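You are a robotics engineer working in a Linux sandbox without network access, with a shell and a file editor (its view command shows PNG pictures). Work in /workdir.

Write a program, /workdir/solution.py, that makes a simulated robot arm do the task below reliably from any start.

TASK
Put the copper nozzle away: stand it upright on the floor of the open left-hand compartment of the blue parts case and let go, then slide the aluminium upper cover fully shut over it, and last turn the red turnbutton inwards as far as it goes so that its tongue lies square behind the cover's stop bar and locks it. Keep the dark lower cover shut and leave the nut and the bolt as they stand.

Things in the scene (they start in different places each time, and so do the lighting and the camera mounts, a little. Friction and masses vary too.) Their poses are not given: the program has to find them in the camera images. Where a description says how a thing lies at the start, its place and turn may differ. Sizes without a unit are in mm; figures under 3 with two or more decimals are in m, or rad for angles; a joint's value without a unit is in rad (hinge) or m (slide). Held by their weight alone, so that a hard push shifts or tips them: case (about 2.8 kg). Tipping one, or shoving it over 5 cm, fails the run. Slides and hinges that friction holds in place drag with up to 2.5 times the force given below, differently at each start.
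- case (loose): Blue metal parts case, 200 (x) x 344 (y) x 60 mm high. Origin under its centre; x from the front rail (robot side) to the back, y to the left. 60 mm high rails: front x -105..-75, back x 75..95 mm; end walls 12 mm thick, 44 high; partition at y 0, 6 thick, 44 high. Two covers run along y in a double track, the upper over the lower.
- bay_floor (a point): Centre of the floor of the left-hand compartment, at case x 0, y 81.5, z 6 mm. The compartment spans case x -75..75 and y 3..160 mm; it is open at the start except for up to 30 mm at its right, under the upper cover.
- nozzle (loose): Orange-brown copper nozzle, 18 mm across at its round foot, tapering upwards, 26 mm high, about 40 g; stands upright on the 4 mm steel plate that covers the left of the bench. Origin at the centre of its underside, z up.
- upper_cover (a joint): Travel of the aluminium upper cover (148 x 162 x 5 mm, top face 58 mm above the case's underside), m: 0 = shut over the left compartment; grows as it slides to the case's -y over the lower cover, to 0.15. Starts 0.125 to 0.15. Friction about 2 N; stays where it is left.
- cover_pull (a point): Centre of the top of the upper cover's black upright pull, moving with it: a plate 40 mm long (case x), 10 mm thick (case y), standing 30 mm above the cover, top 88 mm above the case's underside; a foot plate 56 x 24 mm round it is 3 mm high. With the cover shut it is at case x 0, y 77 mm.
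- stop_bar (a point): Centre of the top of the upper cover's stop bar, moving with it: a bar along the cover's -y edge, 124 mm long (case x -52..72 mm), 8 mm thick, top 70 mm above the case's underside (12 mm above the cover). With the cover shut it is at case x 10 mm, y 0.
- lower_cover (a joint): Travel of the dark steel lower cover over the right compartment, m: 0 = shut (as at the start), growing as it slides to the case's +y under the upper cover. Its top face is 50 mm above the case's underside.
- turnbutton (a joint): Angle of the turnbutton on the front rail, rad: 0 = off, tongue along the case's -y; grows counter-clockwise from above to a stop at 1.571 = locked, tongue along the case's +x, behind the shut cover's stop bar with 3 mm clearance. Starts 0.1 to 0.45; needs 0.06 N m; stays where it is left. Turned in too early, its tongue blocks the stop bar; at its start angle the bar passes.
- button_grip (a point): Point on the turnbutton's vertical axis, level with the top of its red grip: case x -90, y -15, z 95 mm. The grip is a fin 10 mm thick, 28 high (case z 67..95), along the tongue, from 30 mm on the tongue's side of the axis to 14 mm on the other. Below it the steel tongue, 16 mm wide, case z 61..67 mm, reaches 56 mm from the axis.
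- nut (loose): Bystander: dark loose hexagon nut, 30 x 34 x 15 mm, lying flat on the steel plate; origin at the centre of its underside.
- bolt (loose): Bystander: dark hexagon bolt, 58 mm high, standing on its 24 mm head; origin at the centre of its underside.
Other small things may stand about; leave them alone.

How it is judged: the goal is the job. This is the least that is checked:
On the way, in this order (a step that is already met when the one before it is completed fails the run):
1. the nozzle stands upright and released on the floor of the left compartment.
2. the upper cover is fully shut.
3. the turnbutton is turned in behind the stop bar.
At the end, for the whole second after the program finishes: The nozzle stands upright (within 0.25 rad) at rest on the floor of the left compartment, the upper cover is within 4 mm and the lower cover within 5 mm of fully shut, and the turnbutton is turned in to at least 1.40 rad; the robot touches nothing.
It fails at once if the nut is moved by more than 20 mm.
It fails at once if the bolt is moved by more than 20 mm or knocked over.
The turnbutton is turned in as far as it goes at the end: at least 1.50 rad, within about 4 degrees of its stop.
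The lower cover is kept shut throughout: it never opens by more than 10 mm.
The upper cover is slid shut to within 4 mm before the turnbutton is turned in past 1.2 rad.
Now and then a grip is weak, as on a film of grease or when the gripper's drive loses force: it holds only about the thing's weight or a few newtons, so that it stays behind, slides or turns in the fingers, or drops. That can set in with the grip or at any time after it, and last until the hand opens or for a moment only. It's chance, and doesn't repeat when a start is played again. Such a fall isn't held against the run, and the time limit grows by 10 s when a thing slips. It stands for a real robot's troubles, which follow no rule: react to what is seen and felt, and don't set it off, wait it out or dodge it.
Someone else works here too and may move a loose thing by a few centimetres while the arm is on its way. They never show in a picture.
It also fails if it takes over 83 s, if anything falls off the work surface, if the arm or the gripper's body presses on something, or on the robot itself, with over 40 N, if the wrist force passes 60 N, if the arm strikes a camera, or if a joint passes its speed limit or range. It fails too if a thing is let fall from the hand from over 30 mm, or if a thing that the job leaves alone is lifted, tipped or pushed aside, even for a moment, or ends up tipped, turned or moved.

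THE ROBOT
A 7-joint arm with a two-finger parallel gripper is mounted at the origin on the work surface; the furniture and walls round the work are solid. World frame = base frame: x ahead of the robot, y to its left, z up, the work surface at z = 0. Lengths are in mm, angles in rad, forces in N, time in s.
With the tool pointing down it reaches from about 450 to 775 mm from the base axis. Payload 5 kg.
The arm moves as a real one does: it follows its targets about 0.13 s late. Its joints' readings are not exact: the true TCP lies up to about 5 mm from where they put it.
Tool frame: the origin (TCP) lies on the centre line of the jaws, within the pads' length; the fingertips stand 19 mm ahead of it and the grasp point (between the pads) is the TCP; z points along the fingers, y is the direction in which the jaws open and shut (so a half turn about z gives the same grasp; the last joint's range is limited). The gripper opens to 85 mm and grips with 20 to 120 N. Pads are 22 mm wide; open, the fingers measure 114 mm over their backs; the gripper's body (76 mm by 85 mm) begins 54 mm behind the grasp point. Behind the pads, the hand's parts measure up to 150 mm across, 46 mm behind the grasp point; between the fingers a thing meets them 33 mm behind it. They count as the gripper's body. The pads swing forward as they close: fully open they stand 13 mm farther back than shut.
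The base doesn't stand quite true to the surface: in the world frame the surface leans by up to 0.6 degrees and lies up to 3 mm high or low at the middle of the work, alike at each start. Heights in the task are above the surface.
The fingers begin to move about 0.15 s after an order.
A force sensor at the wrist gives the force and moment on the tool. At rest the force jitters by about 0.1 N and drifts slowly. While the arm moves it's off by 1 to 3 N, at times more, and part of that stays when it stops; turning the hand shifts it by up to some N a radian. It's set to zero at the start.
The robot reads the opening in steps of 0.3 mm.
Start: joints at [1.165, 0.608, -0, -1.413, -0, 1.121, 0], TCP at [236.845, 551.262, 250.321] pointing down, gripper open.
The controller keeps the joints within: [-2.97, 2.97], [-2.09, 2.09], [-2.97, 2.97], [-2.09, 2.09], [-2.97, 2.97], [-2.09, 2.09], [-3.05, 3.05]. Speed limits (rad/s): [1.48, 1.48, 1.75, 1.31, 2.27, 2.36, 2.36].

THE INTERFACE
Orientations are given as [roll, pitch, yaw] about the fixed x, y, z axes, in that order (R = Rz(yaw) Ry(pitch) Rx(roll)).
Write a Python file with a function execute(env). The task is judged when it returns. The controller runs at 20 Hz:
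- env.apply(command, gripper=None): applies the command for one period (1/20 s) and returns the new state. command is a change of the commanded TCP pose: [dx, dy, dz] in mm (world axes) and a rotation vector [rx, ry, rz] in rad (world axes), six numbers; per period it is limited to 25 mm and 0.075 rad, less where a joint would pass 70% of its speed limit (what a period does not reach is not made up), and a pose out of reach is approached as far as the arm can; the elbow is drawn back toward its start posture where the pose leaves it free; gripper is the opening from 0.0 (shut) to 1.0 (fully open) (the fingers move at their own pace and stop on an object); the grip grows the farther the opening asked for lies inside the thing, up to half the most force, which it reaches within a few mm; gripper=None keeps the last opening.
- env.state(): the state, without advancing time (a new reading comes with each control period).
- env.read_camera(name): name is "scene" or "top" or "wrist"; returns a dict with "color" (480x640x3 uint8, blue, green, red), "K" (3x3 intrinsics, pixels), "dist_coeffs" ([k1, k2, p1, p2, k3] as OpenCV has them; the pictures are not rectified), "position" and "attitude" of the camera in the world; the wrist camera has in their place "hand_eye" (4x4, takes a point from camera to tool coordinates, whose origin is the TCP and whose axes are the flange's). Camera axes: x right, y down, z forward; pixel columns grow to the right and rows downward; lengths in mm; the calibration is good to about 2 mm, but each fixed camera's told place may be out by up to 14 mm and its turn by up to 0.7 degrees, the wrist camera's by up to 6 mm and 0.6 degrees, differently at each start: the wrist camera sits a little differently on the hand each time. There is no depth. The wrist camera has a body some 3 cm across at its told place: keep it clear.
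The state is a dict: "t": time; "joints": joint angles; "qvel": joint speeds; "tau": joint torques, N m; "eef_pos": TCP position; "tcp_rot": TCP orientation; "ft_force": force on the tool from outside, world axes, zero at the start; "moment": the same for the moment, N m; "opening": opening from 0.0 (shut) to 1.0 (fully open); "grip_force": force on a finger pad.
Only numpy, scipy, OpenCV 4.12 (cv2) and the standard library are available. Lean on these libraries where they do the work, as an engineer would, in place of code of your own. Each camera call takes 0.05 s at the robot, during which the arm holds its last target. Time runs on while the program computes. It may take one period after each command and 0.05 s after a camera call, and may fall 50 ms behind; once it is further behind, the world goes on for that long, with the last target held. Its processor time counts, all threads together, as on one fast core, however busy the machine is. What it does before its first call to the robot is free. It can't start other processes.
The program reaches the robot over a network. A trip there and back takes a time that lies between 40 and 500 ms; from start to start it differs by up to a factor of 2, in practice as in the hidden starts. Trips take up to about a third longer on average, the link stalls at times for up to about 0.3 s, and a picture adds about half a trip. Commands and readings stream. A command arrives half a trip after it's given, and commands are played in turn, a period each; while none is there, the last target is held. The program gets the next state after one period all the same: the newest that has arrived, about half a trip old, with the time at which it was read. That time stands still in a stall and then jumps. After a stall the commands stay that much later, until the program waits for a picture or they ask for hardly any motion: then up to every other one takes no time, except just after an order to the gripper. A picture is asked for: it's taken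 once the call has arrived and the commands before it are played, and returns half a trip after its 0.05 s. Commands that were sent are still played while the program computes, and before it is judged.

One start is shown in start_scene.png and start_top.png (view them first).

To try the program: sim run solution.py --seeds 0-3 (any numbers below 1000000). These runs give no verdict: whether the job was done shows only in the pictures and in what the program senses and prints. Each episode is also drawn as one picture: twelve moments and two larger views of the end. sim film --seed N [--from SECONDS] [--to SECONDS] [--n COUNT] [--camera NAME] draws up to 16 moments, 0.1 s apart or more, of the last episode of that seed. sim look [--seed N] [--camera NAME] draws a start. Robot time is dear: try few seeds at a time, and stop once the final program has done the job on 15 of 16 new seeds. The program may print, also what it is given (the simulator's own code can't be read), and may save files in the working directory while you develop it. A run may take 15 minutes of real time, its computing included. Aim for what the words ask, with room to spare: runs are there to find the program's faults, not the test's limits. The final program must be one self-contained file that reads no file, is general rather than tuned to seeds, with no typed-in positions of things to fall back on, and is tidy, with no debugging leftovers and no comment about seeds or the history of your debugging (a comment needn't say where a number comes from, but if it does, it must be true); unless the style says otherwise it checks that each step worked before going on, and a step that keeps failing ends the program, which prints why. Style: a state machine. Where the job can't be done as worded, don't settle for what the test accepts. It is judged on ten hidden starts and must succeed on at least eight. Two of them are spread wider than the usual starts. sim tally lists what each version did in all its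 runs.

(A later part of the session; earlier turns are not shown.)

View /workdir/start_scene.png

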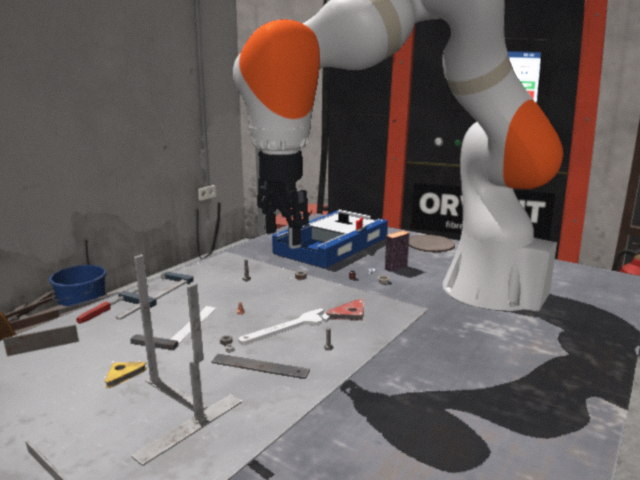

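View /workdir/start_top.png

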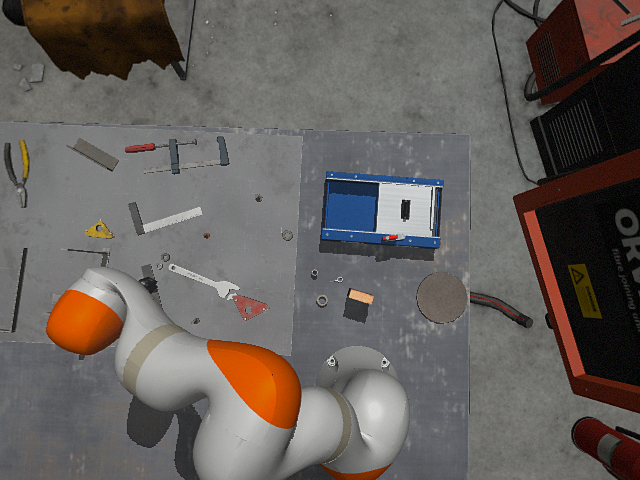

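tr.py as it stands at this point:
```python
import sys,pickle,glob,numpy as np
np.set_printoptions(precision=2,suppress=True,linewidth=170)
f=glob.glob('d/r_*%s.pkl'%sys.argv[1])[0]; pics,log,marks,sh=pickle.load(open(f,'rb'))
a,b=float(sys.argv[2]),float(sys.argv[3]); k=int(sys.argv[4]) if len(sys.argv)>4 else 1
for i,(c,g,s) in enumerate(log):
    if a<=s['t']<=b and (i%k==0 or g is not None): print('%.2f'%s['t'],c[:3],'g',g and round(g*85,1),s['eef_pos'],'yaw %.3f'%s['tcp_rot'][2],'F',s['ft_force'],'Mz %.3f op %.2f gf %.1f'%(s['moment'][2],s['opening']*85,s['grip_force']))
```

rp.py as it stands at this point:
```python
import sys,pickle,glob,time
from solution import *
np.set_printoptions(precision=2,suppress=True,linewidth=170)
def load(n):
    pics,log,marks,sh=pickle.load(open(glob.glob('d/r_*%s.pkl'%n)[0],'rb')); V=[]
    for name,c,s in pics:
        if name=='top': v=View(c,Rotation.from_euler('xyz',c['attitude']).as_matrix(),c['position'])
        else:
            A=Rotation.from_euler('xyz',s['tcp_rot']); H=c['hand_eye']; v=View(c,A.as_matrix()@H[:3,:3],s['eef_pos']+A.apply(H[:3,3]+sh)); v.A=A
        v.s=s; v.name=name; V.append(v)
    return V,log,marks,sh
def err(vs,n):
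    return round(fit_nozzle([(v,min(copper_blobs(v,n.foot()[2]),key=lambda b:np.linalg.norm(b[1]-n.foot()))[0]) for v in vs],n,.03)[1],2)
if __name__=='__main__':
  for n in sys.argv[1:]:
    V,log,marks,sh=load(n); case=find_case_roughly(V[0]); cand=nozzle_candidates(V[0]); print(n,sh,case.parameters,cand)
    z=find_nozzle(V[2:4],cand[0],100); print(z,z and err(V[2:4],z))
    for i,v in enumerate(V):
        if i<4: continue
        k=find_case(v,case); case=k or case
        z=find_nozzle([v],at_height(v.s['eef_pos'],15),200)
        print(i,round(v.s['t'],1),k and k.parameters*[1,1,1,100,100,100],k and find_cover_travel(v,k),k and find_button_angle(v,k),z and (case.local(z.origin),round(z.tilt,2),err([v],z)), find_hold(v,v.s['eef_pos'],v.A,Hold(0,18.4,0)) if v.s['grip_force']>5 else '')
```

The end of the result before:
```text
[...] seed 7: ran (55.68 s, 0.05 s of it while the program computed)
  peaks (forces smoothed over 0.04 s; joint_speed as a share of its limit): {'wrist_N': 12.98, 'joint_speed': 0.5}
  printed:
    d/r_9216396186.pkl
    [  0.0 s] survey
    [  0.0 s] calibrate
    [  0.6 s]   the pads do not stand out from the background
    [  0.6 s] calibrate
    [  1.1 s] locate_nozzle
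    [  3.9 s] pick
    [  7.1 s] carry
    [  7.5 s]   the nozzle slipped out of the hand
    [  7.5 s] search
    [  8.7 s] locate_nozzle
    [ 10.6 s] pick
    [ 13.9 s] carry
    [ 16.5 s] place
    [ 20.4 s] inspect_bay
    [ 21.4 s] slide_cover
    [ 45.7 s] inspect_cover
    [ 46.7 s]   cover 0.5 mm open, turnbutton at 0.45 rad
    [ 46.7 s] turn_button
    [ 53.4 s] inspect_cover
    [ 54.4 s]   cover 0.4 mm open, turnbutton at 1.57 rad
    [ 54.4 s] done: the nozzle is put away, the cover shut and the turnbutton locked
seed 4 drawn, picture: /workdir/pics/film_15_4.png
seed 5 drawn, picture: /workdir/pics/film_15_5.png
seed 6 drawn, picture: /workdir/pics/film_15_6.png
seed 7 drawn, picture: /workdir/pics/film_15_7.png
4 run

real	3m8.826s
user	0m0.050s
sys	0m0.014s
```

```bash
cd /workdir; python3 tr.py 4789 15.5 38 10; python3 tr.py 5359 6.4 7.9; python3 tr.py 6186 6.5 7.9 2;  python3 tr.py 5359 24 32 4; python3 tr.py 4789 41.5 46.5 2;  python3 rp.py 4789 5359 4971 6186
```

```text
15.73 [0. 0. 0.] g None [ 524.4  -130.65   92.  ] yaw -0.247 F [0.46 0.93 0.08] Mz -0.016 op 29.86 gf 0.0
15.78 [0. 0. 0.] g 14.0 [ 524.41 -130.65   91.92] yaw -0.247 F [0.32 0.94 0.53] Mz -0.001 op 29.86 gf 0.0
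16.23 [ 0.07  0.27 -0.  ] g None [ 524.43 -130.65   91.86] yaw -0.247 F [0.07 0.94 0.37] Mz -0.016 op 13.89 gf 0.0
16.73 [ 1.08  4.3  -0.05] g None [ 526.88 -120.99   91.78] yaw -0.248 F [-1.71 -4.41  2.62] Mz -0.038 op 13.89 gf 2.6
17.23 [ 1.08  4.3  -0.05] g None [537.62 -78.96  91.37] yaw -0.247 F [-0.74 -4.25  5.11] Mz -0.048 op 13.89 gf 2.6
17.73 [ 1.08  4.3  -0.05] g None [548.34 -36.7   90.91] yaw -0.247 F [-0.04 -3.77  4.68] Mz -0.042 op 13.89 gf 2.6
18.23 [ 0.07  0.27 -0.  ] g None [558.47   3.48  90.45] yaw -0.247 F [ 0.33 -3.67  4.45] Mz -0.040 op 13.89 gf 2.5
18.73 [0. 0. 0.] g None [560.34  10.81  90.37] yaw -0.247 F [ 0.06 -4.12  4.99] Mz -0.034 op 13.89 gf 2.4
19.23 [0.1  0.39 0.  ] g None [560.35  10.83  90.38] yaw -0.247 F [-0.02 -4.05  5.11] Mz -0.033 op 13.89 gf 2.4
19.73 [0.06 0.25 0.  ] g None [560.88  13.01  90.38] yaw -0.247 F [-0.14 -3.83  5.14] Mz -0.030 op 13.89 gf 2.4
20.23 [0.06 0.25 0.  ] g None [561.46  15.29  90.39] yaw -0.247 F [ 0.36 -3.81  4.86] Mz -0.040 op 13.89 gf 2.4
20.73 [0.02 0.08 0.  ] g None [561.88  17.19  90.4 ] yaw -0.248 F [-1.87 -6.95  6.76] Mz -0.050 op 13.89 gf 4.1
21.23 [0. 0. 0.] g None [562.05  17.88  90.4 ] yaw -0.248 F [-1.89 -6.91  6.99] Mz -0.047 op 13.89 gf 4.0
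21.73 [0. 0. 0.] g None [562.05  17.88  90.4 ] yaw -0.248 F [-1.91 -6.9   6.83] Mz -0.042 op 13.89 gf 4.0
22.23 [0. 0. 0.] g None [562.06  17.88  90.4 ] yaw -0.248 F [-1.98 -6.92  6.98] Mz -0.053 op 13.89 gf 4.0
22.73 [0. 0. 0.] g None [562.06  17.88  90.4 ] yaw -0.248 F [-1.92 -6.8   7.02] Mz -0.041 op 13.89 gf 4.0
23.22 [0. 0. 0.] g None [562.05  17.88  90.4 ] yaw -0.248 F [-1.88 -6.79  7.03] Mz -0.041 op 13.89 gf 4.0
23.73 [0. 0. 0.] g None [562.05  17.87  90.4 ] yaw -0.248 F [-2.01 -6.94  7.04] Mz -0.035 op 13.89 gf 4.0
24.23 [0. 0. 0.] g None [562.06  17.88  90.41] yaw -0.248 F [-2.02 -7.11  7.18] Mz -0.046 op 13.89 gf 4.0
24.73 [0. 0. 0.] g None [562.06  17.88  90.4 ] yaw -0.248 F [-2.08 -6.91  7.03] Mz -0.039 op 13.89 gf 4.0
25.23 [0. 0. 0.] g None [562.06  17.88  90.4 ] yaw -0.248 F [-2.02 -6.89  6.83] Mz -0.046 op 13.89 gf 4.0
25.73 [0. 0. 0.] g None [562.05  17.88  90.4 ] yaw -0.248 F [-2.14 -6.94  7.03] Mz -0.043 op 13.89 gf 4.1
26.23 [0. 0. 0.] g None [562.06  17.88  90.41] yaw -0.248 F [-1.93 -6.59  7.14] Mz -0.048 op 13.89 gf 4.1
26.73 [0. 0. 0.] g None [562.06  17.87  90.4 ] yaw -0.248 F [-2.14 -6.75  7.21] Mz -0.043 op 13.89 gf 4.1
27.23 [0. 0. 0.] g None [562.06  17.87  90.41] yaw -0.248 F [-2.08 -6.79  6.91] Mz -0.043 op 13.89 gf 4.0
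27.73 [0. 0. 0.] g None [562.05  17.87  90.39] yaw -0.248 F [-2.09 -6.92  7.19] Mz -0.052 op 13.89 gf 4.1
28.22 [0. 0. 0.] g None [562.05  17.87  90.41] yaw -0.248 F [-1.93 -6.76  6.97] Mz -0.042 op 13.89 gf 4.1
28.73 [0. 0. 0.] g None [562.06  17.87  90.4 ] yaw -0.248 F [-2.04 -6.92  7.09] Mz -0.043 op 13.89 gf 4.1
29.23 [0. 0. 0.] g None [562.06  17.88  90.4 ] yaw -0.248 F [-1.98 -6.85  6.98] Mz -0.057 op 13.89 gf 4.1
29.73 [0. 0. 0.] g None [562.06  17.87  90.41] yaw -0.248 F [-1.95 -6.76  7.  ] Mz -0.035 op 13.89 gf 4.1
30.23 [0. 0. 0.] g None [562.06  17.88  90.41] yaw -0.248 F [-2.04 -6.81  7.03] Mz -0.043 op 13.89 gf 4.1
30.73 [0. 0. 0.] g None [562.06  17.88  90.4 ] yaw -0.248 F [-1.88 -6.68  7.01] Mz -0.048 op 13.89 gf 4.1
31.23 [0. 0. 0.] g None [562.06  17.87  90.41] yaw -0.248 F [-2.06 -6.72  6.88] Mz -0.041 op 13.89 gf 4.1
31.73 [0. 0. 0.] g None [562.05  17.87  90.4 ] yaw -0.248 F [-2.08 -6.59  6.77] Mz -0.043 op 13.89 gf 4.1
32.23 [0. 0. 0.] g None [562.06  17.87  90.41] yaw -0.248 F [-2.24 -6.86  6.88] Mz -0.039 op 13.89 gf 4.1
32.73 [0. 0. 0.] g None [562.06  17.87  90.41] yaw -0.248 F [-1.94 -6.79  6.69] Mz -0.042 op 13.89 gf 4.1
33.23 [0. 0. 0.] g None [562.06  17.87  90.41] yaw -0.248 F [-2.15 -6.84  6.86] Mz -0.043 op 13.89 gf 4.1
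33.73 [0. 0. 0.] g None [562.06  17.87  90.4 ] yaw -0.248 F [-2.03 -6.63  6.78] Mz -0.043 op 13.89 gf 4.1
34.23 [0. 0. 0.] g None [562.05  17.88  90.4 ] yaw -0.248 F [-2.02 -6.89  6.84] Mz -0.029 op 13.89 gf 4.1
34.73 [0. 0. 0.] g None [562.06  17.88  90.41] yaw -0.248 F [-2.14 -6.85  7.01] Mz -0.051 op 13.89 gf 4.1
35.23 [0. 0. 0.] g None [562.06  17.88  90.41] yaw -0.248 F [-1.96 -6.74  6.84] Mz -0.053 op 13.89 gf 4.1
35.73 [0. 0. 0.] g None [562.06  17.88  90.41] yaw -0.248 F [-2.14 -6.87  6.8 ] Mz -0.048 op 13.89 gf 4.1
36.23 [0. 0. 0.] g None [562.05  17.87  90.4 ] yaw -0.248 F [-2.19 -6.76  7.02] Mz -0.047 op 13.89 gf 4.1
36.73 [0. 0. 0.] g None [562.06  17.87  90.41] yaw -0.248 F [-2.09 -6.84  6.72] Mz -0.058 op 13.89 gf 4.1
37.23 [-0.08 -0.32 -0.  ] g None [562.06  17.87  90.4 ] yaw -0.248 F [-1.94 -6.75  6.71] Mz -0.036 op 13.89 gf 4.1
37.48 [0. 0. 0.] g 30.0 [561.85  17.63  90.28] yaw -0.247 F [ 0.17  1.07 -0.21] Mz -0.008 op 13.89 gf 0.0
37.73 [0. 0. 0.] g None [561.6   16.74  90.26] yaw -0.247 F [ 0.4   1.18 -0.19] Mz -0.007 op 13.89 gf 0.0
6.42 [ 0.   -0.   -0.22] g None [594.96 386.85  32.06] yaw 0.808 F [ 0.49  0.29 -0.58] Mz -0.013 op 41.98 gf 0.0
6.47 [0. 0. 0.] g None [594.96 386.85  30.74] yaw 0.808 F [ 0.65 -0.04 -0.42] Mz -0.007 op 41.98 gf 0.0
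6.53 [0. 0. 0.] g None [594.97 386.84  29.86] yaw 0.808 F [ 0.84 -0.   -0.34] Mz -0.009 op 41.98 gf 0.0
6.58 [0. 0. 0.] g None [594.98 386.85  29.35] yaw 0.808 F [ 0.67 -0.23  0.02] Mz 0.006 op 41.98 gf 0.0
6.62 [0. 0. 0.] g None [595.01 386.85  29.12] yaw 0.808 F [ 0.72 -0.2  -0.09] Mz 0.014 op 41.98 gf 0.0
6.67 [0. 0. 0.] g 14.5 [595.01 386.86  29.01] yaw 0.808 F [ 0.76 -0.51  0.16] Mz 0.012 op 41.98 gf 0.0
6.72 [0. 0. 0.] g None [595.02 386.87  28.96] yaw 0.808 F [ 0.54 -0.55  0.06] Mz 0.014 op 41.98 gf 0.0
6.78 [0. 0. 0.] g None [595.02 386.86  28.94] yaw 0.808 F [ 0.61 -0.46  0.11] Mz 0.010 op 41.98 gf 0.0
6.83 [0. 0. 0.] g None [595.03 386.86  28.93] yaw 0.808 F [ 0.7  -0.46 -0.02] Mz 0.005 op 41.98 gf 0.0
6.88 [0. 0. 0.] g None [595.03 386.86  28.93] yaw 0.808 F [ 0.78 -0.39  0.13] Mz 0.012 op 37.25 gf 0.0
6.92 [0. 0. 0.] g None [595.03 386.88  28.94] yaw 0.808 F [ 0.77 -0.43 -0.06] Mz 0.015 op 30.15 gf 0.0
6.97 [0. 0. 0.] g None [595.03 386.86  28.93] yaw 0.808 F [ 0.68 -0.41  0.14] Mz 0.003 op 22.47 gf 0.0
7.03 [0. 0. 0.] g None [595.03 386.87  28.93] yaw 0.808 F [ 0.51 -1.54  3.76] Mz 0.018 op 15.67 gf 26.1
7.08 [0. 0. 0.] g None [595.07 386.89  29.02] yaw 0.808 F [ 0.2  -0.7   2.18] Mz 0.016 op 15.37 gf 35.8
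7.12 [0. 0. 0.] g None [595.07 386.89  29.02] yaw 0.808 F [ 0.28 -0.84  2.39] Mz 0.022 op 15.37 gf 36.0
7.18 [0.   0.   1.24] g None [595.07 386.88  29.02] yaw 0.808 F [ 0.2  -0.72  2.25] Mz 0.007 op 15.37 gf 36.0
7.22 [0.   0.   3.71] g None [595.06 386.88  29.03] yaw 0.808 F [ 0.64 -0.69  1.64] Mz 0.015 op 15.37 gf 35.9
7.28 [0.   0.   6.18] g None [595.02 386.85  29.27] yaw 0.808 F [ 0.58 -0.88 -0.76] Mz 0.033 op 15.37 gf 35.7
7.33 [0.   0.   8.65] g None [594.92 386.8   30.47] yaw 0.808 F [ 0.31 -0.38 -1.42] Mz 0.019 op 16.85 gf 8.0
7.37 [ 0.    0.   11.13] g None [594.86 386.77  32.8 ] yaw 0.808 F [ 0.76 -0.12 -1.72] Mz 0.002 op 17.15 gf 1.0
7.42 [ 0.    0.   13.26] g None [594.82 386.75  38.51] yaw 0.808 F [ 0.22 -0.7  -1.32] Mz 0.006 op 15.37 gf 0.4
7.47 [ 0.    0.   11.13] g None [594.84 386.74  45.93] yaw 0.808 F [ 1.09 -0.27 -2.13] Mz -0.005 op 14.48 gf 0.0
7.53 [0.   0.   2.82] g None [594.88 386.78  55.65] yaw 0.808 F [-0.24 -0.76 -0.79] Mz 0.018 op 14.48 gf 0.0
7.57 [0.   0.   8.46] g None [595.   386.85  64.82] yaw 0.808 F [ 0.04 -0.81  0.29] Mz 0.014 op 14.48 gf 0.0
7.62 [ 0.    0.   14.11] g None [595.3  387.04  76.22] yaw 0.808 F [ 0.65 -0.62  1.45] Mz 0.005 op 14.48 gf 0.0
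7.67 [ 0.    0.   14.11] g None [595.23 387.    83.91] yaw 0.808 F [ 0.11 -0.2  -1.44] Mz 0.009 op 14.48 gf 0.0
7.72 [0.   0.   8.46] g None [595.02 386.87  92.79] yaw 0.808 F [ 0.78 -0.34 -3.18] Mz 0.003 op 14.48 gf 0.0
7.78 [0.   0.   2.82] g None [595.   386.86 104.04] yaw 0.808 F [ 0.36  0.28 -0.29] Mz -0.018 op 14.48 gf 0.0
7.83 [0.   0.   0.74] g 85.0 [595.19 386.97 115.65] yaw 0.808 F [ 0.43 -0.6   1.57] Mz 0.009 op 14.48 gf 0.0
7.88 [0.   0.   2.23] g None [595.37 387.08 124.78] yaw 0.808 F [ 0.62 -0.69  3.2 ] Mz -0.009 op 14.48 gf 0.0
6.53 [0. 0. 0.] g None [362.78 274.29  26.6 ] yaw 0.579 F [ 0.21 -0.27  0.08] Mz 0.004 op 41.98 gf 0.0
6.63 [0. 0. 0.] g 14.5 [362.82 274.31  26.23] yaw 0.579 F [ 0.33 -0.23  0.96] Mz -0.004 op 41.98 gf 0.0
6.72 [0. 0. 0.] g None [362.86 274.28  26.18] yaw 0.579 F [ 0.47 -0.14  0.64] Mz -0.014 op 41.98 gf 0.0
6.83 [0. 0. 0.] g None [362.84 274.32  26.16] yaw 0.579 F [ 0.34 -0.2   0.41] Mz -0.007 op 37.25 gf 0.0
6.93 [0. 0. 0.] g None [362.83 274.31  26.15] yaw 0.579 F [ 0.39 -0.35  0.46] Mz 0.002 op 21.28 gf 0.0
7.03 [0. 0. 0.] g None [362.89 274.33  26.26] yaw 0.579 F [-0.51 -1.28  8.21] Mz -0.006 op 15.37 gf 38.9
7.12 [0. 0. 0.] g None [362.89 274.34  26.27] yaw 0.579 F [-0.29 -1.4   7.96] Mz -0.009 op 15.37 gf 39.0
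7.23 [0.   0.   3.83] g None [362.89 274.35  26.29] yaw 0.579 F [ 0.06 -0.22  3.27] Mz -0.002 op 15.37 gf 36.8
7.33 [0.   0.   8.93] g None [362.73 274.3   27.85] yaw 0.579 F [ 0.24  0.42 -1.64] Mz -0.003 op 17.44 gf 1.2
7.43 [ 0.    0.   14.04] g None [362.69 274.23  37.35] yaw 0.579 F [ 0.13 -0.82 -2.21] Mz -0.009 op 15.08 gf 0.1
7.53 [0.   0.   2.86] g None [362.8  274.32  55.89] yaw 0.579 F [-0.31 -0.28 -0.68] Mz 0.005 op 14.48 gf 0.0
7.63 [ 0.    0.   14.28] g None [363.14 274.56  76.48] yaw 0.579 F [0.9  0.25 0.71] Mz -0.003 op 14.48 gf 0.0
7.72 [0.   0.   8.57] g None [362.91 274.41  92.32] yaw 0.579 F [ 0.33 -0.35 -3.12] Mz -0.001 op 14.48 gf 0.0
7.83 [0.   0.   2.32] g 85.0 [363.1  274.54 117.13] yaw 0.579 F [ 0.5  -0.05  1.66] Mz 0.000 op 14.48 gf 0.0
24.05 [0. 0. 0.] g 14.0 [ 576.8  -174.39   92.21] yaw -0.145 F [ 0.66 -0.55 -0.18] Mz -0.012 op 29.86 gf 0.0
24.10 [0. 0. 0.] g None [ 576.82 -174.4    92.18] yaw -0.145 F [ 0.57 -0.64 -0.14] Mz -0.014 op 29.86 gf 0.0
24.30 [0. 0. 0.] g None [ 576.83 -174.4    92.15] yaw -0.145 F [ 0.55 -0.61 -0.08] Mz -0.012 op 18.03 gf 0.0
24.50 [ 0.04  0.28 -0.  ] g None [ 576.83 -174.41   92.14] yaw -0.145 F [ 0.51 -0.53 -0.03] Mz -0.003 op 13.89 gf 0.0
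24.70 [ 0.37  2.51 -0.04] g None [ 576.98 -173.38   92.13] yaw -0.145 F [ 0.46 -0.97 -0.04] Mz -0.008 op 13.89 gf 0.0
24.90 [ 0.65  4.46 -0.07] g None [ 578.03 -166.01   92.05] yaw -0.145 F [-1.21 -6.01  3.24] Mz 0.015 op 13.89 gf 2.5
25.10 [ 0.65  4.46 -0.07] g None [ 580.32 -150.39   91.86] yaw -0.145 F [-1.3  -5.73  4.54] Mz 0.005 op 13.89 gf 2.5
25.30 [ 0.65  4.46 -0.07] g None [ 582.94 -132.65   91.58] yaw -0.145 F [-1.29 -5.15  4.35] Mz 0.017 op 13.89 gf 2.5
25.50 [ 0.65  4.46 -0.07] g None [ 585.57 -114.8    91.31] yaw -0.145 F [-1.22 -5.76  4.4 ] Mz 0.004 op 13.89 gf 2.5
25.69 [ 0.65  4.46 -0.07] g None [588.06 -97.7   91.03] yaw -0.145 F [-0.7  -4.61  4.7 ] Mz 0.008 op 13.89 gf 2.5
25.89 [ 0.65  4.46 -0.07] g None [590.68 -79.84  90.75] yaw -0.145 F [-1.4  -5.26  4.38] Mz 0.007 op 13.89 gf 2.5
26.10 [ 0.45  3.07 -0.05] g None [593.35 -61.3   90.44] yaw -0.145 F [-1.4  -5.25  4.75] Mz 0.005 op 13.89 gf 2.5
26.30 [ 0.12  0.84 -0.01] g None [595.41 -47.19  90.22] yaw -0.145 F [-1.02 -4.45  4.25] Mz 0.009 op 13.89 gf 2.4
26.50 [0. 0. 0.] g None [596.23 -41.45  90.13] yaw -0.145 F [-0.72 -4.32  4.84] Mz 0.001 op 13.89 gf 2.3
26.70 [0. 0. 0.] g None [596.31 -40.93  90.12] yaw -0.145 F [-0.99 -4.64  5.11] Mz 0.005 op 13.89 gf 2.3
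26.90 [0. 0. 0.] g None [596.32 -40.91  90.13] yaw -0.145 F [-1.04 -4.49  4.91] Mz 0.014 op 13.89 gf 2.3
27.10 [0. 0. 0.] g None [596.32 -40.9   90.13] yaw -0.145 F [-1.21 -4.78  5.06] Mz -0.006 op 13.89 gf 2.3
27.29 [ 0.06  0.4  -0.  ] g None [596.32 -40.89  90.13] yaw -0.145 F [-0.99 -4.71  5.01] Mz 0.000 op 13.89 gf 2.3
27.50 [ 0.04  0.28 -0.  ] g None [596.45 -39.96  90.13] yaw -0.145 F [-1.07 -4.75  5.02] Mz 0.013 op 13.89 gf 2.3
27.70 [ 0.04  0.27 -0.  ] g None [596.59 -38.95  90.12] yaw -0.145 F [-1.42 -4.89  4.91] Mz 0.017 op 13.89 gf 2.3
27.90 [ 0.04  0.25 -0.  ] g None [596.73 -37.9   90.12] yaw -0.145 F [-1.23 -4.86  4.72] Mz 0.013 op 13.89 gf 2.3
28.09 [ 0.03  0.2  -0.  ] g None [596.88 -36.91  90.12] yaw -0.145 F [-1.35 -4.8   5.  ] Mz 0.011 op 13.89 gf 2.3
28.30 [ 0.03  0.24 -0.  ] g None [597.03 -35.85  90.11] yaw -0.145 F [-1.23 -4.79  4.5 ] Mz 0.012 op 13.89 gf 2.3
28.50 [ 0.01  0.04 -0.  ] g None [597.18 -35.03  90.12] yaw -0.145 F [-1.1  -7.36  4.96] Mz 0.036 op 13.89 gf 3.6
28.70 [0. 0. 0.] g None [597.37 -34.17  90.13] yaw -0.145 F [-1.   -7.31  4.8 ] Mz 0.035 op 13.89 gf 3.6
28.90 [0. 0. 0.] g None [597.44 -33.71  90.13] yaw -0.145 F [-0.74 -7.62  4.42] Mz 0.040 op 13.89 gf 3.6
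29.10 [0. 0. 0.] g None [597.45 -33.71  90.13] yaw -0.145 F [-0.55 -7.5   4.23] Mz 0.044 op 13.89 gf 3.6
29.30 [0. 0. 0.] g None [597.45 -33.69  90.13] yaw -0.145 F [-0.55 -7.59  4.43] Mz 0.043 op 13.89 gf 3.6
29.51 [0. 0. 0.] g None [597.45 -33.69  90.13] yaw -0.145 F [-0.39 -7.38  4.43] Mz 0.037 op 13.89 gf 3.6
29.71 [0. 0. 0.] g None [597.45 -33.69  90.13] yaw -0.145 F [-0.56 -7.56  4.56] Mz 0.027 op 13.89 gf 3.6
29.90 [0. 0. 0.] g None [597.45 -33.69  90.13] yaw -0.145 F [-0.45 -7.57  4.51] Mz 0.041 op 13.89 gf 3.6
30.10 [0. 0. 0.] g None [597.45 -33.7   90.13] yaw -0.145 F [-0.51 -7.44  4.5 ] Mz 0.037 op 13.89 gf 3.6
30.30 [0. 0. 0.] g None [597.46 -33.7   90.13] yaw -0.145 F [-0.51 -7.59  4.54] Mz 0.028 op 13.89 gf 3.6
30.50 [0. 0. 0.] g None [597.45 -33.7   90.13] yaw -0.145 F [-0.53 -7.65  4.45] Mz 0.045 op 13.89 gf 3.6
30.70 [0. 0. 0.] g None [597.45 -33.7   90.13] yaw -0.145 F [-0.52 -7.48  4.45] Mz 0.033 op 13.89 gf 3.6
30.90 [0. 0. 0.] g None [597.45 -33.7   90.13] yaw -0.145 F [-0.48 -7.55  4.43] Mz 0.027 op 13.89 gf 3.6
31.10 [0. 0. 0.] g None [597.44 -33.69  90.13] yaw -0.145 F [-0.6  -7.41  4.33] Mz 0.026 op 13.89 gf 3.6
31.30 [0. 0. 0.] g None [597.45 -33.68  90.13] yaw -0.145 F [-0.46 -7.51  4.49] Mz 0.040 op 13.89 gf 3.6
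31.50 [-0.08 -0.55  0.  ] g None [597.44 -33.76  90.13] yaw -0.145 F [-0.01 -5.32  3.81] Mz 0.029 op 13.89 gf 2.4
31.65 [0. 0. 0.] g 30.0 [597.24 -34.36  90.  ] yaw -0.145 F [ 0.6  -0.85 -0.18] Mz -0.006 op 13.89 gf 0.0
31.70 [0. 0. 0.] g None [597.19 -34.68  90.01] yaw -0.145 F [ 0.58 -0.69 -0.25] Mz -0.021 op 13.89 gf 0.0
31.89 [0. 0. 0.] g None [597.13 -35.06  90.  ] yaw -0.145 F [ 0.64 -0.74 -0.02] Mz -0.018 op 24.83 gf 0.0
41.52 [ 0.    0.01 -0.39] g 28.0 [450.67 -60.   145.37] yaw -1.654 F [ 1.54  0.87 -0.38] Mz -0.013 op 41.98 gf 0.0
41.63 [ 0.    0.03 -1.96] g None [450.69 -59.98 145.22] yaw -1.654 F [1.35 0.93 0.17] Mz -0.016 op 41.98 gf 0.0
41.73 [ 0.01  0.06 -3.53] g None [450.73 -59.97 143.9 ] yaw -1.654 F [1.16 1.26 0.39] Mz -0.024 op 37.25 gf 0.0
41.82 [ 0.01  0.09 -5.09] g None [450.77 -59.92 140.35] yaw -1.654 F [1.5  1.69 0.29] Mz -0.015 op 28.08 gf 0.0
41.92 [ 0.01  0.1  -5.88] g None [450.78 -59.8  132.92] yaw -1.655 F [0.84 0.74 0.12] Mz -0.033 op 28.08 gf 0.0
42.02 [ 0.01  0.07 -4.31] g None [450.83 -59.66 124.3 ] yaw -1.656 F [0.5  0.91 1.  ] Mz -0.011 op 28.08 gf 0.0
42.12 [ 0.01  0.05 -2.74] g None [450.81 -59.49 114.04] yaw -1.658 F [ 1.45  0.33 -0.11] Mz -0.018 op 28.08 gf 0.0
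42.23 [ 0.    0.02 -1.18] g None [450.75 -59.35 105.26] yaw -1.659 F [ 1.24  0.95 -0.54] Mz -0.023 op 28.08 gf 0.0
42.33 [0. 0. 0.] g None [450.73 -59.23  99.28] yaw -1.660 F [ 1.36  1.3  -0.11] Mz -0.006 op 28.08 gf 0.0
42.42 [0. 0. 0.] g None [450.7  -59.17  96.29] yaw -1.660 F [ 1.19  1.24 -0.42] Mz -0.003 op 28.08 gf 0.0
42.52 [0. 0. 0.] g None [450.74 -59.17  95.45] yaw -1.660 F [ 1.41  1.04 -0.1 ] Mz -0.026 op 28.08 gf 0.0
42.58 [0. 0. 0.] g 8.5 [450.76 -59.17  95.32] yaw -1.660 F [ 1.42  1.14 -0.03] Mz -0.019 op 28.08 gf 0.0
42.62 [0. 0. 0.] g None [450.77 -59.21  95.27] yaw -1.660 F [1.43 0.87 0.4 ] Mz -0.012 op 28.08 gf 0.0
42.73 [0. 0. 0.] g None [450.78 -59.16  95.23] yaw -1.660 F [1.47 0.9  0.43] Mz -0.025 op 28.08 gf 0.0
42.83 [0. 0. 0.] g None [450.78 -59.15  95.22] yaw -1.660 F [1.64 0.89 0.13] Mz -0.020 op 17.15 gf 0.0
42.92 [0. 0. 0.] g None [451.02 -59.18  95.3 ] yaw -1.660 F [1.92 1.16 2.77] Mz 0.009 op 9.16 gf 34.4
43.03 [0. 0. 0.] g None [451.01 -59.18  95.31] yaw -1.660 F [3.06 0.93 2.09] Mz 0.024 op 9.16 gf 34.6
43.13 [ 0.32 -0.01  0.  ] g None [451.01 -59.18  95.31] yaw -1.660 F [2.99 0.9  2.03] Mz 0.002 op 9.16 gf 34.6
43.23 [0.32 0.02 0.  ] g None [451.2  -59.14  95.31] yaw -1.635 F [1.75 1.22 2.17] Mz -0.162 op 9.16 gf 34.7
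43.33 [0.32 0.04 0.  ] g None [451.76 -59.18  95.32] yaw -1.565 F [2.44 1.18 2.81] Mz -0.152 op 9.16 gf 34.8
43.43 [0.31 0.07 0.  ] g None [452.38 -59.16  95.33] yaw -1.488 F [1.73 1.08 4.34] Mz -0.156 op 9.16 gf 34.9
43.52 [0.31 0.09 0.  ] g None [452.96 -59.12  95.34] yaw -1.415 F [2.58 0.43 4.86] Mz -0.147 op 9.16 gf 35.0
43.63 [0.3  0.12 0.  ] g None [453.65 -59.01  95.36] yaw -1.329 F [1.4  1.01 5.45] Mz -0.150 op 9.16 gf 35.0
43.73 [0.29 0.14 0.  ] g None [454.22 -58.87  95.37] yaw -1.256 F [2.45 0.28 5.84] Mz -0.149 op 9.16 gf 35.1
43.83 [0.28 0.16 0.  ] g None [454.82 -58.66  95.39] yaw -1.176 F [ 2.52 -0.    6.45] Mz -0.152 op 9.16 gf 35.2
43.92 [0.26 0.18 0.  ] g None [455.39 -58.41  95.4 ] yaw -1.096 F [ 1.56 -0.14  6.94] Mz -0.148 op 9.16 gf 35.3
44.02 [0.25 0.2  0.  ] g None [455.96 -58.12  95.42] yaw -1.016 F [ 1.22 -0.79  7.59] Mz -0.129 op 9.16 gf 35.3
44.12 [0.23 0.22 0.  ] g None [456.51 -57.78  95.44] yaw -0.936 F [ 1.65 -1.35  7.81] Mz -0.131 op 9.16 gf 35.4
44.23 [0.21 0.24 0.  ] g None [457.01 -57.4   95.45] yaw -0.856 F [ 0.93 -1.77  7.17] Mz -0.131 op 9.16 gf 35.4
44.33 [0.19 0.26 0.  ] g None [457.53 -56.94  95.47] yaw -0.769 F [ 0.59 -2.02  8.42] Mz -0.116 op 9.16 gf 35.5
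44.42 [0.15 0.24 0.  ] g None [457.93 -56.53  95.48] yaw -0.696 F [ 1.22 -2.17  8.21] Mz -0.126 op 9.16 gf 35.5
44.52 [0.1  0.19 0.  ] g None [458.32 -56.04  95.49] yaw -0.616 F [ 1.19 -2.51  9.14] Mz -0.120 op 9.16 gf 35.5
44.62 [0.07 0.15 0.  ] g None [458.65 -55.58  95.5 ] yaw -0.545 F [ 1.35 -2.64  8.47] Mz -0.110 op 9.16 gf 35.5
44.73 [0.05 0.12 0.  ] g None [458.9  -55.17  95.51] yaw -0.483 F [ 0.86 -2.96  8.42] Mz -0.095 op 9.16 gf 35.5
44.83 [0.04 0.09 0.  ] g None [459.05 -54.9   95.52] yaw -0.443 F [ 1.02 -2.82  8.6 ] Mz -0.102 op 9.16 gf 35.5
44.92 [0.03 0.07 0.  ] g None [459.18 -54.65  95.53] yaw -0.408 F [ 0.41 -2.51  9.05] Mz -0.106 op 9.16 gf 35.5
45.02 [0.02 0.05 0.  ] g None [459.26 -54.46  95.53] yaw -0.382 F [ 0.88 -2.86  8.96] Mz -0.103 op 9.16 gf 35.5
45.13 [0.02 0.05 0.  ] g None [459.33 -54.3   95.53] yaw -0.360 F [ 1.16 -3.42  8.48] Mz -0.091 op 9.16 gf 35.5
45.23 [0.02 0.05 0.  ] g None [459.37 -54.13  95.53] yaw -0.346 F [ 0.48 -3.01  8.99] Mz -0.104 op 9.16 gf 35.5
45.33 [0.01 0.05 0.  ] g None [459.4  -54.09  95.53] yaw -0.333 F [ 1.13 -3.39  9.01] Mz -0.096 op 9.16 gf 35.5
45.43 [0.01 0.05 0.  ] g None [459.44 -53.99  95.53] yaw -0.320 F [ 1.14 -3.36  8.97] Mz -0.093 op 9.16 gf 35.5
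45.52 [0.01 0.05 0.  ] g None [459.46 -53.91  95.53] yaw -0.309 F [ 0.91 -3.61  9.28] Mz -0.099 op 9.16 gf 35.5
45.62 [0.01 0.05 0.  ] g None [459.49 -53.76  95.53] yaw -0.297 F [ 1.05 -2.36  8.82] Mz -0.105 op 9.16 gf 35.5
45.73 [0.01 0.05 0.  ] g None [459.52 -53.71  95.53] yaw -0.284 F [ 1.15 -3.21  8.71] Mz -0.101 op 9.16 gf 35.5
45.83 [0.01 0.05 0.  ] g None [459.55 -53.64  95.53] yaw -0.273 F [ 0.92 -3.86  9.18] Mz -0.078 op 9.16 gf 35.5
45.92 [0.01 0.05 0.  ] g None [459.57 -53.54  95.53] yaw -0.261 F [ 0.99 -3.65  9.14] Mz -0.082 op 9.16 gf 35.5
46.02 [0.01 0.05 0.  ] g None [459.6  -53.46  95.53] yaw -0.249 F [ 0.92 -3.83  8.87] Mz -0.082 op 9.16 gf 35.5
46.12 [0.01 0.05 0.  ] g None [459.62 -53.34  95.54] yaw -0.237 F [ 0.39 -3.85  8.48] Mz -0.368 op 9.16 gf 35.7
46.22 [0. 0. 0.] g 28.0 [459.62 -53.35  95.54] yaw -0.226 F [ 0.4  -4.64  9.1 ] Mz -0.560 op 9.16 gf 36.9
46.33 [0. 0. 0.] g None [459.64 -53.24  95.54] yaw -0.214 F [ 0.36 -4.97  9.79] Mz -0.713 op 9.16 gf 39.7
46.43 [0. 0. 0.] g None [459.51 -53.18  95.46] yaw -0.209 F [ 0.86  1.01 -0.51] Mz -0.011 op 12.71 gf 0.0
4789 [-0.83  0.1  -4.3 ] [524.31 -57.83   0.    -0.27   0.     0.  ] [array([326.59, 262.16,  14.  ])]
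Nozzle(origin=array([335.84, 260.71,   4.57]), tilt=0.0, bearing=0.0) 0.42
4 4.6 None None None (array([-266.25,  256.89,    1.83]), 0.0, 0.27) 
5 8.8 [542.49 -60.71   3.48 -24.79  -0.     0.  ] None None (array([-19.72,  90.75,  63.74]), np.float64(1.6), 0.82) Hold(x=np.float64(0.9823863553379583), z=np.float64(16.838164409300056), turn=np.float64(-0.006721658959651933))
6 13.7 [542.57 -60.98   3.26 -24.71  -0.59   0.15] 148.1912072800417 None (array([-1.56, 95.39,  4.27]), 0.0, 0.19) 
7 14.7 [542.49 -61.3    3.45 -24.7   -0.72   0.24] 148.30032405835553 None (array([-0.8 , 94.73,  6.08]), 0.0, 0.24) 
8 39.5 [543.07 -58.95   3.18 -24.47  -0.55   0.23] 0.21023444697035854 0.16194406060019126 None 
9 41.5 [543.24 -58.3    3.31 -24.51  -0.86   0.18] None 0.15560364550700062 None 
10 48.1 [543.22 -59.     3.29 -24.51  -0.65   0.14] 0.17546793051404946 1.5654118102954615 None 
5359 [-3.87 -1.2  -2.01] [ 576.81 -116.16    0.     -0.15    0.      0.  ] [array([593.97, 380.  ,  14.  ])]
Nozzle(origin=array([594.63, 387.06,   7.03]), tilt=0.0, bearing=0.0) 0.52
4 5.4 None None None (array([-58.09, 499.5 ,   5.73]), 0.0, 0.27) 
5 9.0 None None None (array([-60.25, 497.53,  -5.88]), 0.0, 0.2) 
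6 10.2 None None None (array([-58.75, 498.22,   3.93]), 0.0, 0.22) 
7 11.1 None None None (array([-59.28, 499.65,   2.  ]), 0.0, 0.22) 
8 12.3 None None None (array([-59.13, 498.71,   4.01]), 0.0, 0.27) 
9 17.2 [ 584.76 -113.97    4.1   -14.49    0.     -0.  ] None None None Hold(x=np.float64(0.9951475889059858), z=np.float64(16.676580313786665), turn=np.float64(-0.0007505770627456165))
10 22.0 [ 585.85 -114.7     3.43  -14.46   -0.86   -0.22] 137.09111074028442 None (array([-2.68, 95.71,  0.16]), 0.0, 0.22) 
11 22.9 [ 586.38 -114.91    3.41  -14.45   -0.98   -0.2 ] 137.29863827562372 None (array([-1.24, 94.8 ,  5.32]), 0.0, 0.24) 
12 33.4 [ 586.28 -113.3     3.59  -14.48   -0.9    -0.17] 0.1520421705586611 0.32875946149568136 None 
13 35.4 [ 585.79 -112.82    3.19  -14.5    -0.66   -0.19] None 0.3351005006019937 None 
14 42.4 [ 586.17 -113.25    3.58  -14.48   -0.87   -0.28] 0.2718396979217995 1.5741594000915429 None 
4971 [ 0.34 -1.64  4.56] [ 605.55 -132.09    0.     -0.09    0.      0.  ] [array([638.1 , 273.03,  14.  ]), array([ 475.82, -653.83,   14.  ]), array([ 360.84, -598.66,   14.  ]), array([ 407.24, -649.27,   14.  ]), array([ 392.8 , -730.73,   14.  ]), array([ 350.92, -618.03,   14.  ]), array([ 307.57, -633.99,   14.  ]), array([ 511. , -642.7,   14. ]), array([ 274.72, -775.39,   14.  ]), array([ 203.65, -654.48,   14.  ])]
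Nozzle(origin=array([639.6 , 281.79,   7.47]), tilt=0.0, bearing=0.0) 0.33
4 5.2 None None None (array([ -1.72, 414.06,   4.8 ]), 0.0, 0.23) 
5 9.4 [ 605.59 -123.14    4.54   -8.9     0.     -0.  ] None None None Hold(x=np.float64(1.4805348845867057), z=np.float64(15.849437384618343), turn=np.float64(-0.023189360795258462))
6 14.9 [ 605.77 -123.      4.04   -8.91   -0.54    0.3 ] 129.99028668402565 0.4132429225269978 (array([-2.69, 95.76,  1.56]), 0.0, 0.19) 
7 15.8 [ 605.89 -123.48    4.36   -8.88   -0.63    0.21] 130.15204746812736 None (array([-1.76, 95.42,  5.07]), 0.0, 0.23) 
8 40.2 [ 606.04 -121.07    4.06   -8.77   -0.6     0.29] 0.18812711262164855 0.3875720214514899 None 
9 42.0 [ 606.28 -120.86    4.18   -8.74   -0.99    0.2 ] None 0.3922091294359601 None 
10 48.6 [ 606.07 -121.      4.11   -8.76   -0.54    0.18] 0.3514228757876666 1.575282526865079 None 
6186 [0.03 1.82 2.02] [594.98 -38.33   0.    -0.17   0.     0.  ] [array([367.56, 270.07,  14.  ])]
None None
4 3.9 None None None (array([-284.81,  268.54,   -2.57]), 0.0, 0.2) 
5 5.3 None None None (array([-282.3 ,  268.  ,    2.06]), 0.0, 0.25) 
6 8.7 None None None (array([-283.9 ,  266.13,   -4.71]), 0.0, 0.22) 
7 9.7 None None None (array([-282.59,  266.77,    0.63]), 0.0, 0.18) 
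8 10.6 None None None (array([-284.16,  267.99,   -1.53]), 0.0, 0.17) 
9 12.1 None None None (array([-282.21,  267.41,    2.32]), 0.0, 0.3) 
10 16.5 [592.62 -35.95   3.51 -16.82  -0.     0.  ] None None (array([ 5.43, 92.62, 79.09]), np.float64(1.8), 0.89) Hold(x=np.float64(0.815583423719855), z=np.float64(17.48073744172366), turn=np.float64(0.0026703801572280916))
11 21.4 [592.16 -36.49   3.56 -16.7   -0.23  -0.08] 140.13331907585336 None (array([-0.96, 94.77,  4.81]), 0.0, 0.18) 
12 22.3 [592.2  -36.63   3.42 -16.7   -0.3   -0.07] 140.492069656887 None (array([-0.81, 95.26,  4.79]), 0.0, 0.24) 
13 46.7 [592.57 -34.39   3.38 -16.51  -0.26  -0.18] 0.5383723521459617 0.4477778749949431 None 
14 48.4 [592.93 -32.72   3.06 -16.51  -0.52   0.41] -0.20560527795786654 0.4401781094966473 None 
15 54.4 [592.47 -34.42   3.35 -16.48  -0.26  -0.17] 0.4282606637223037 1.569131030334427 None
```

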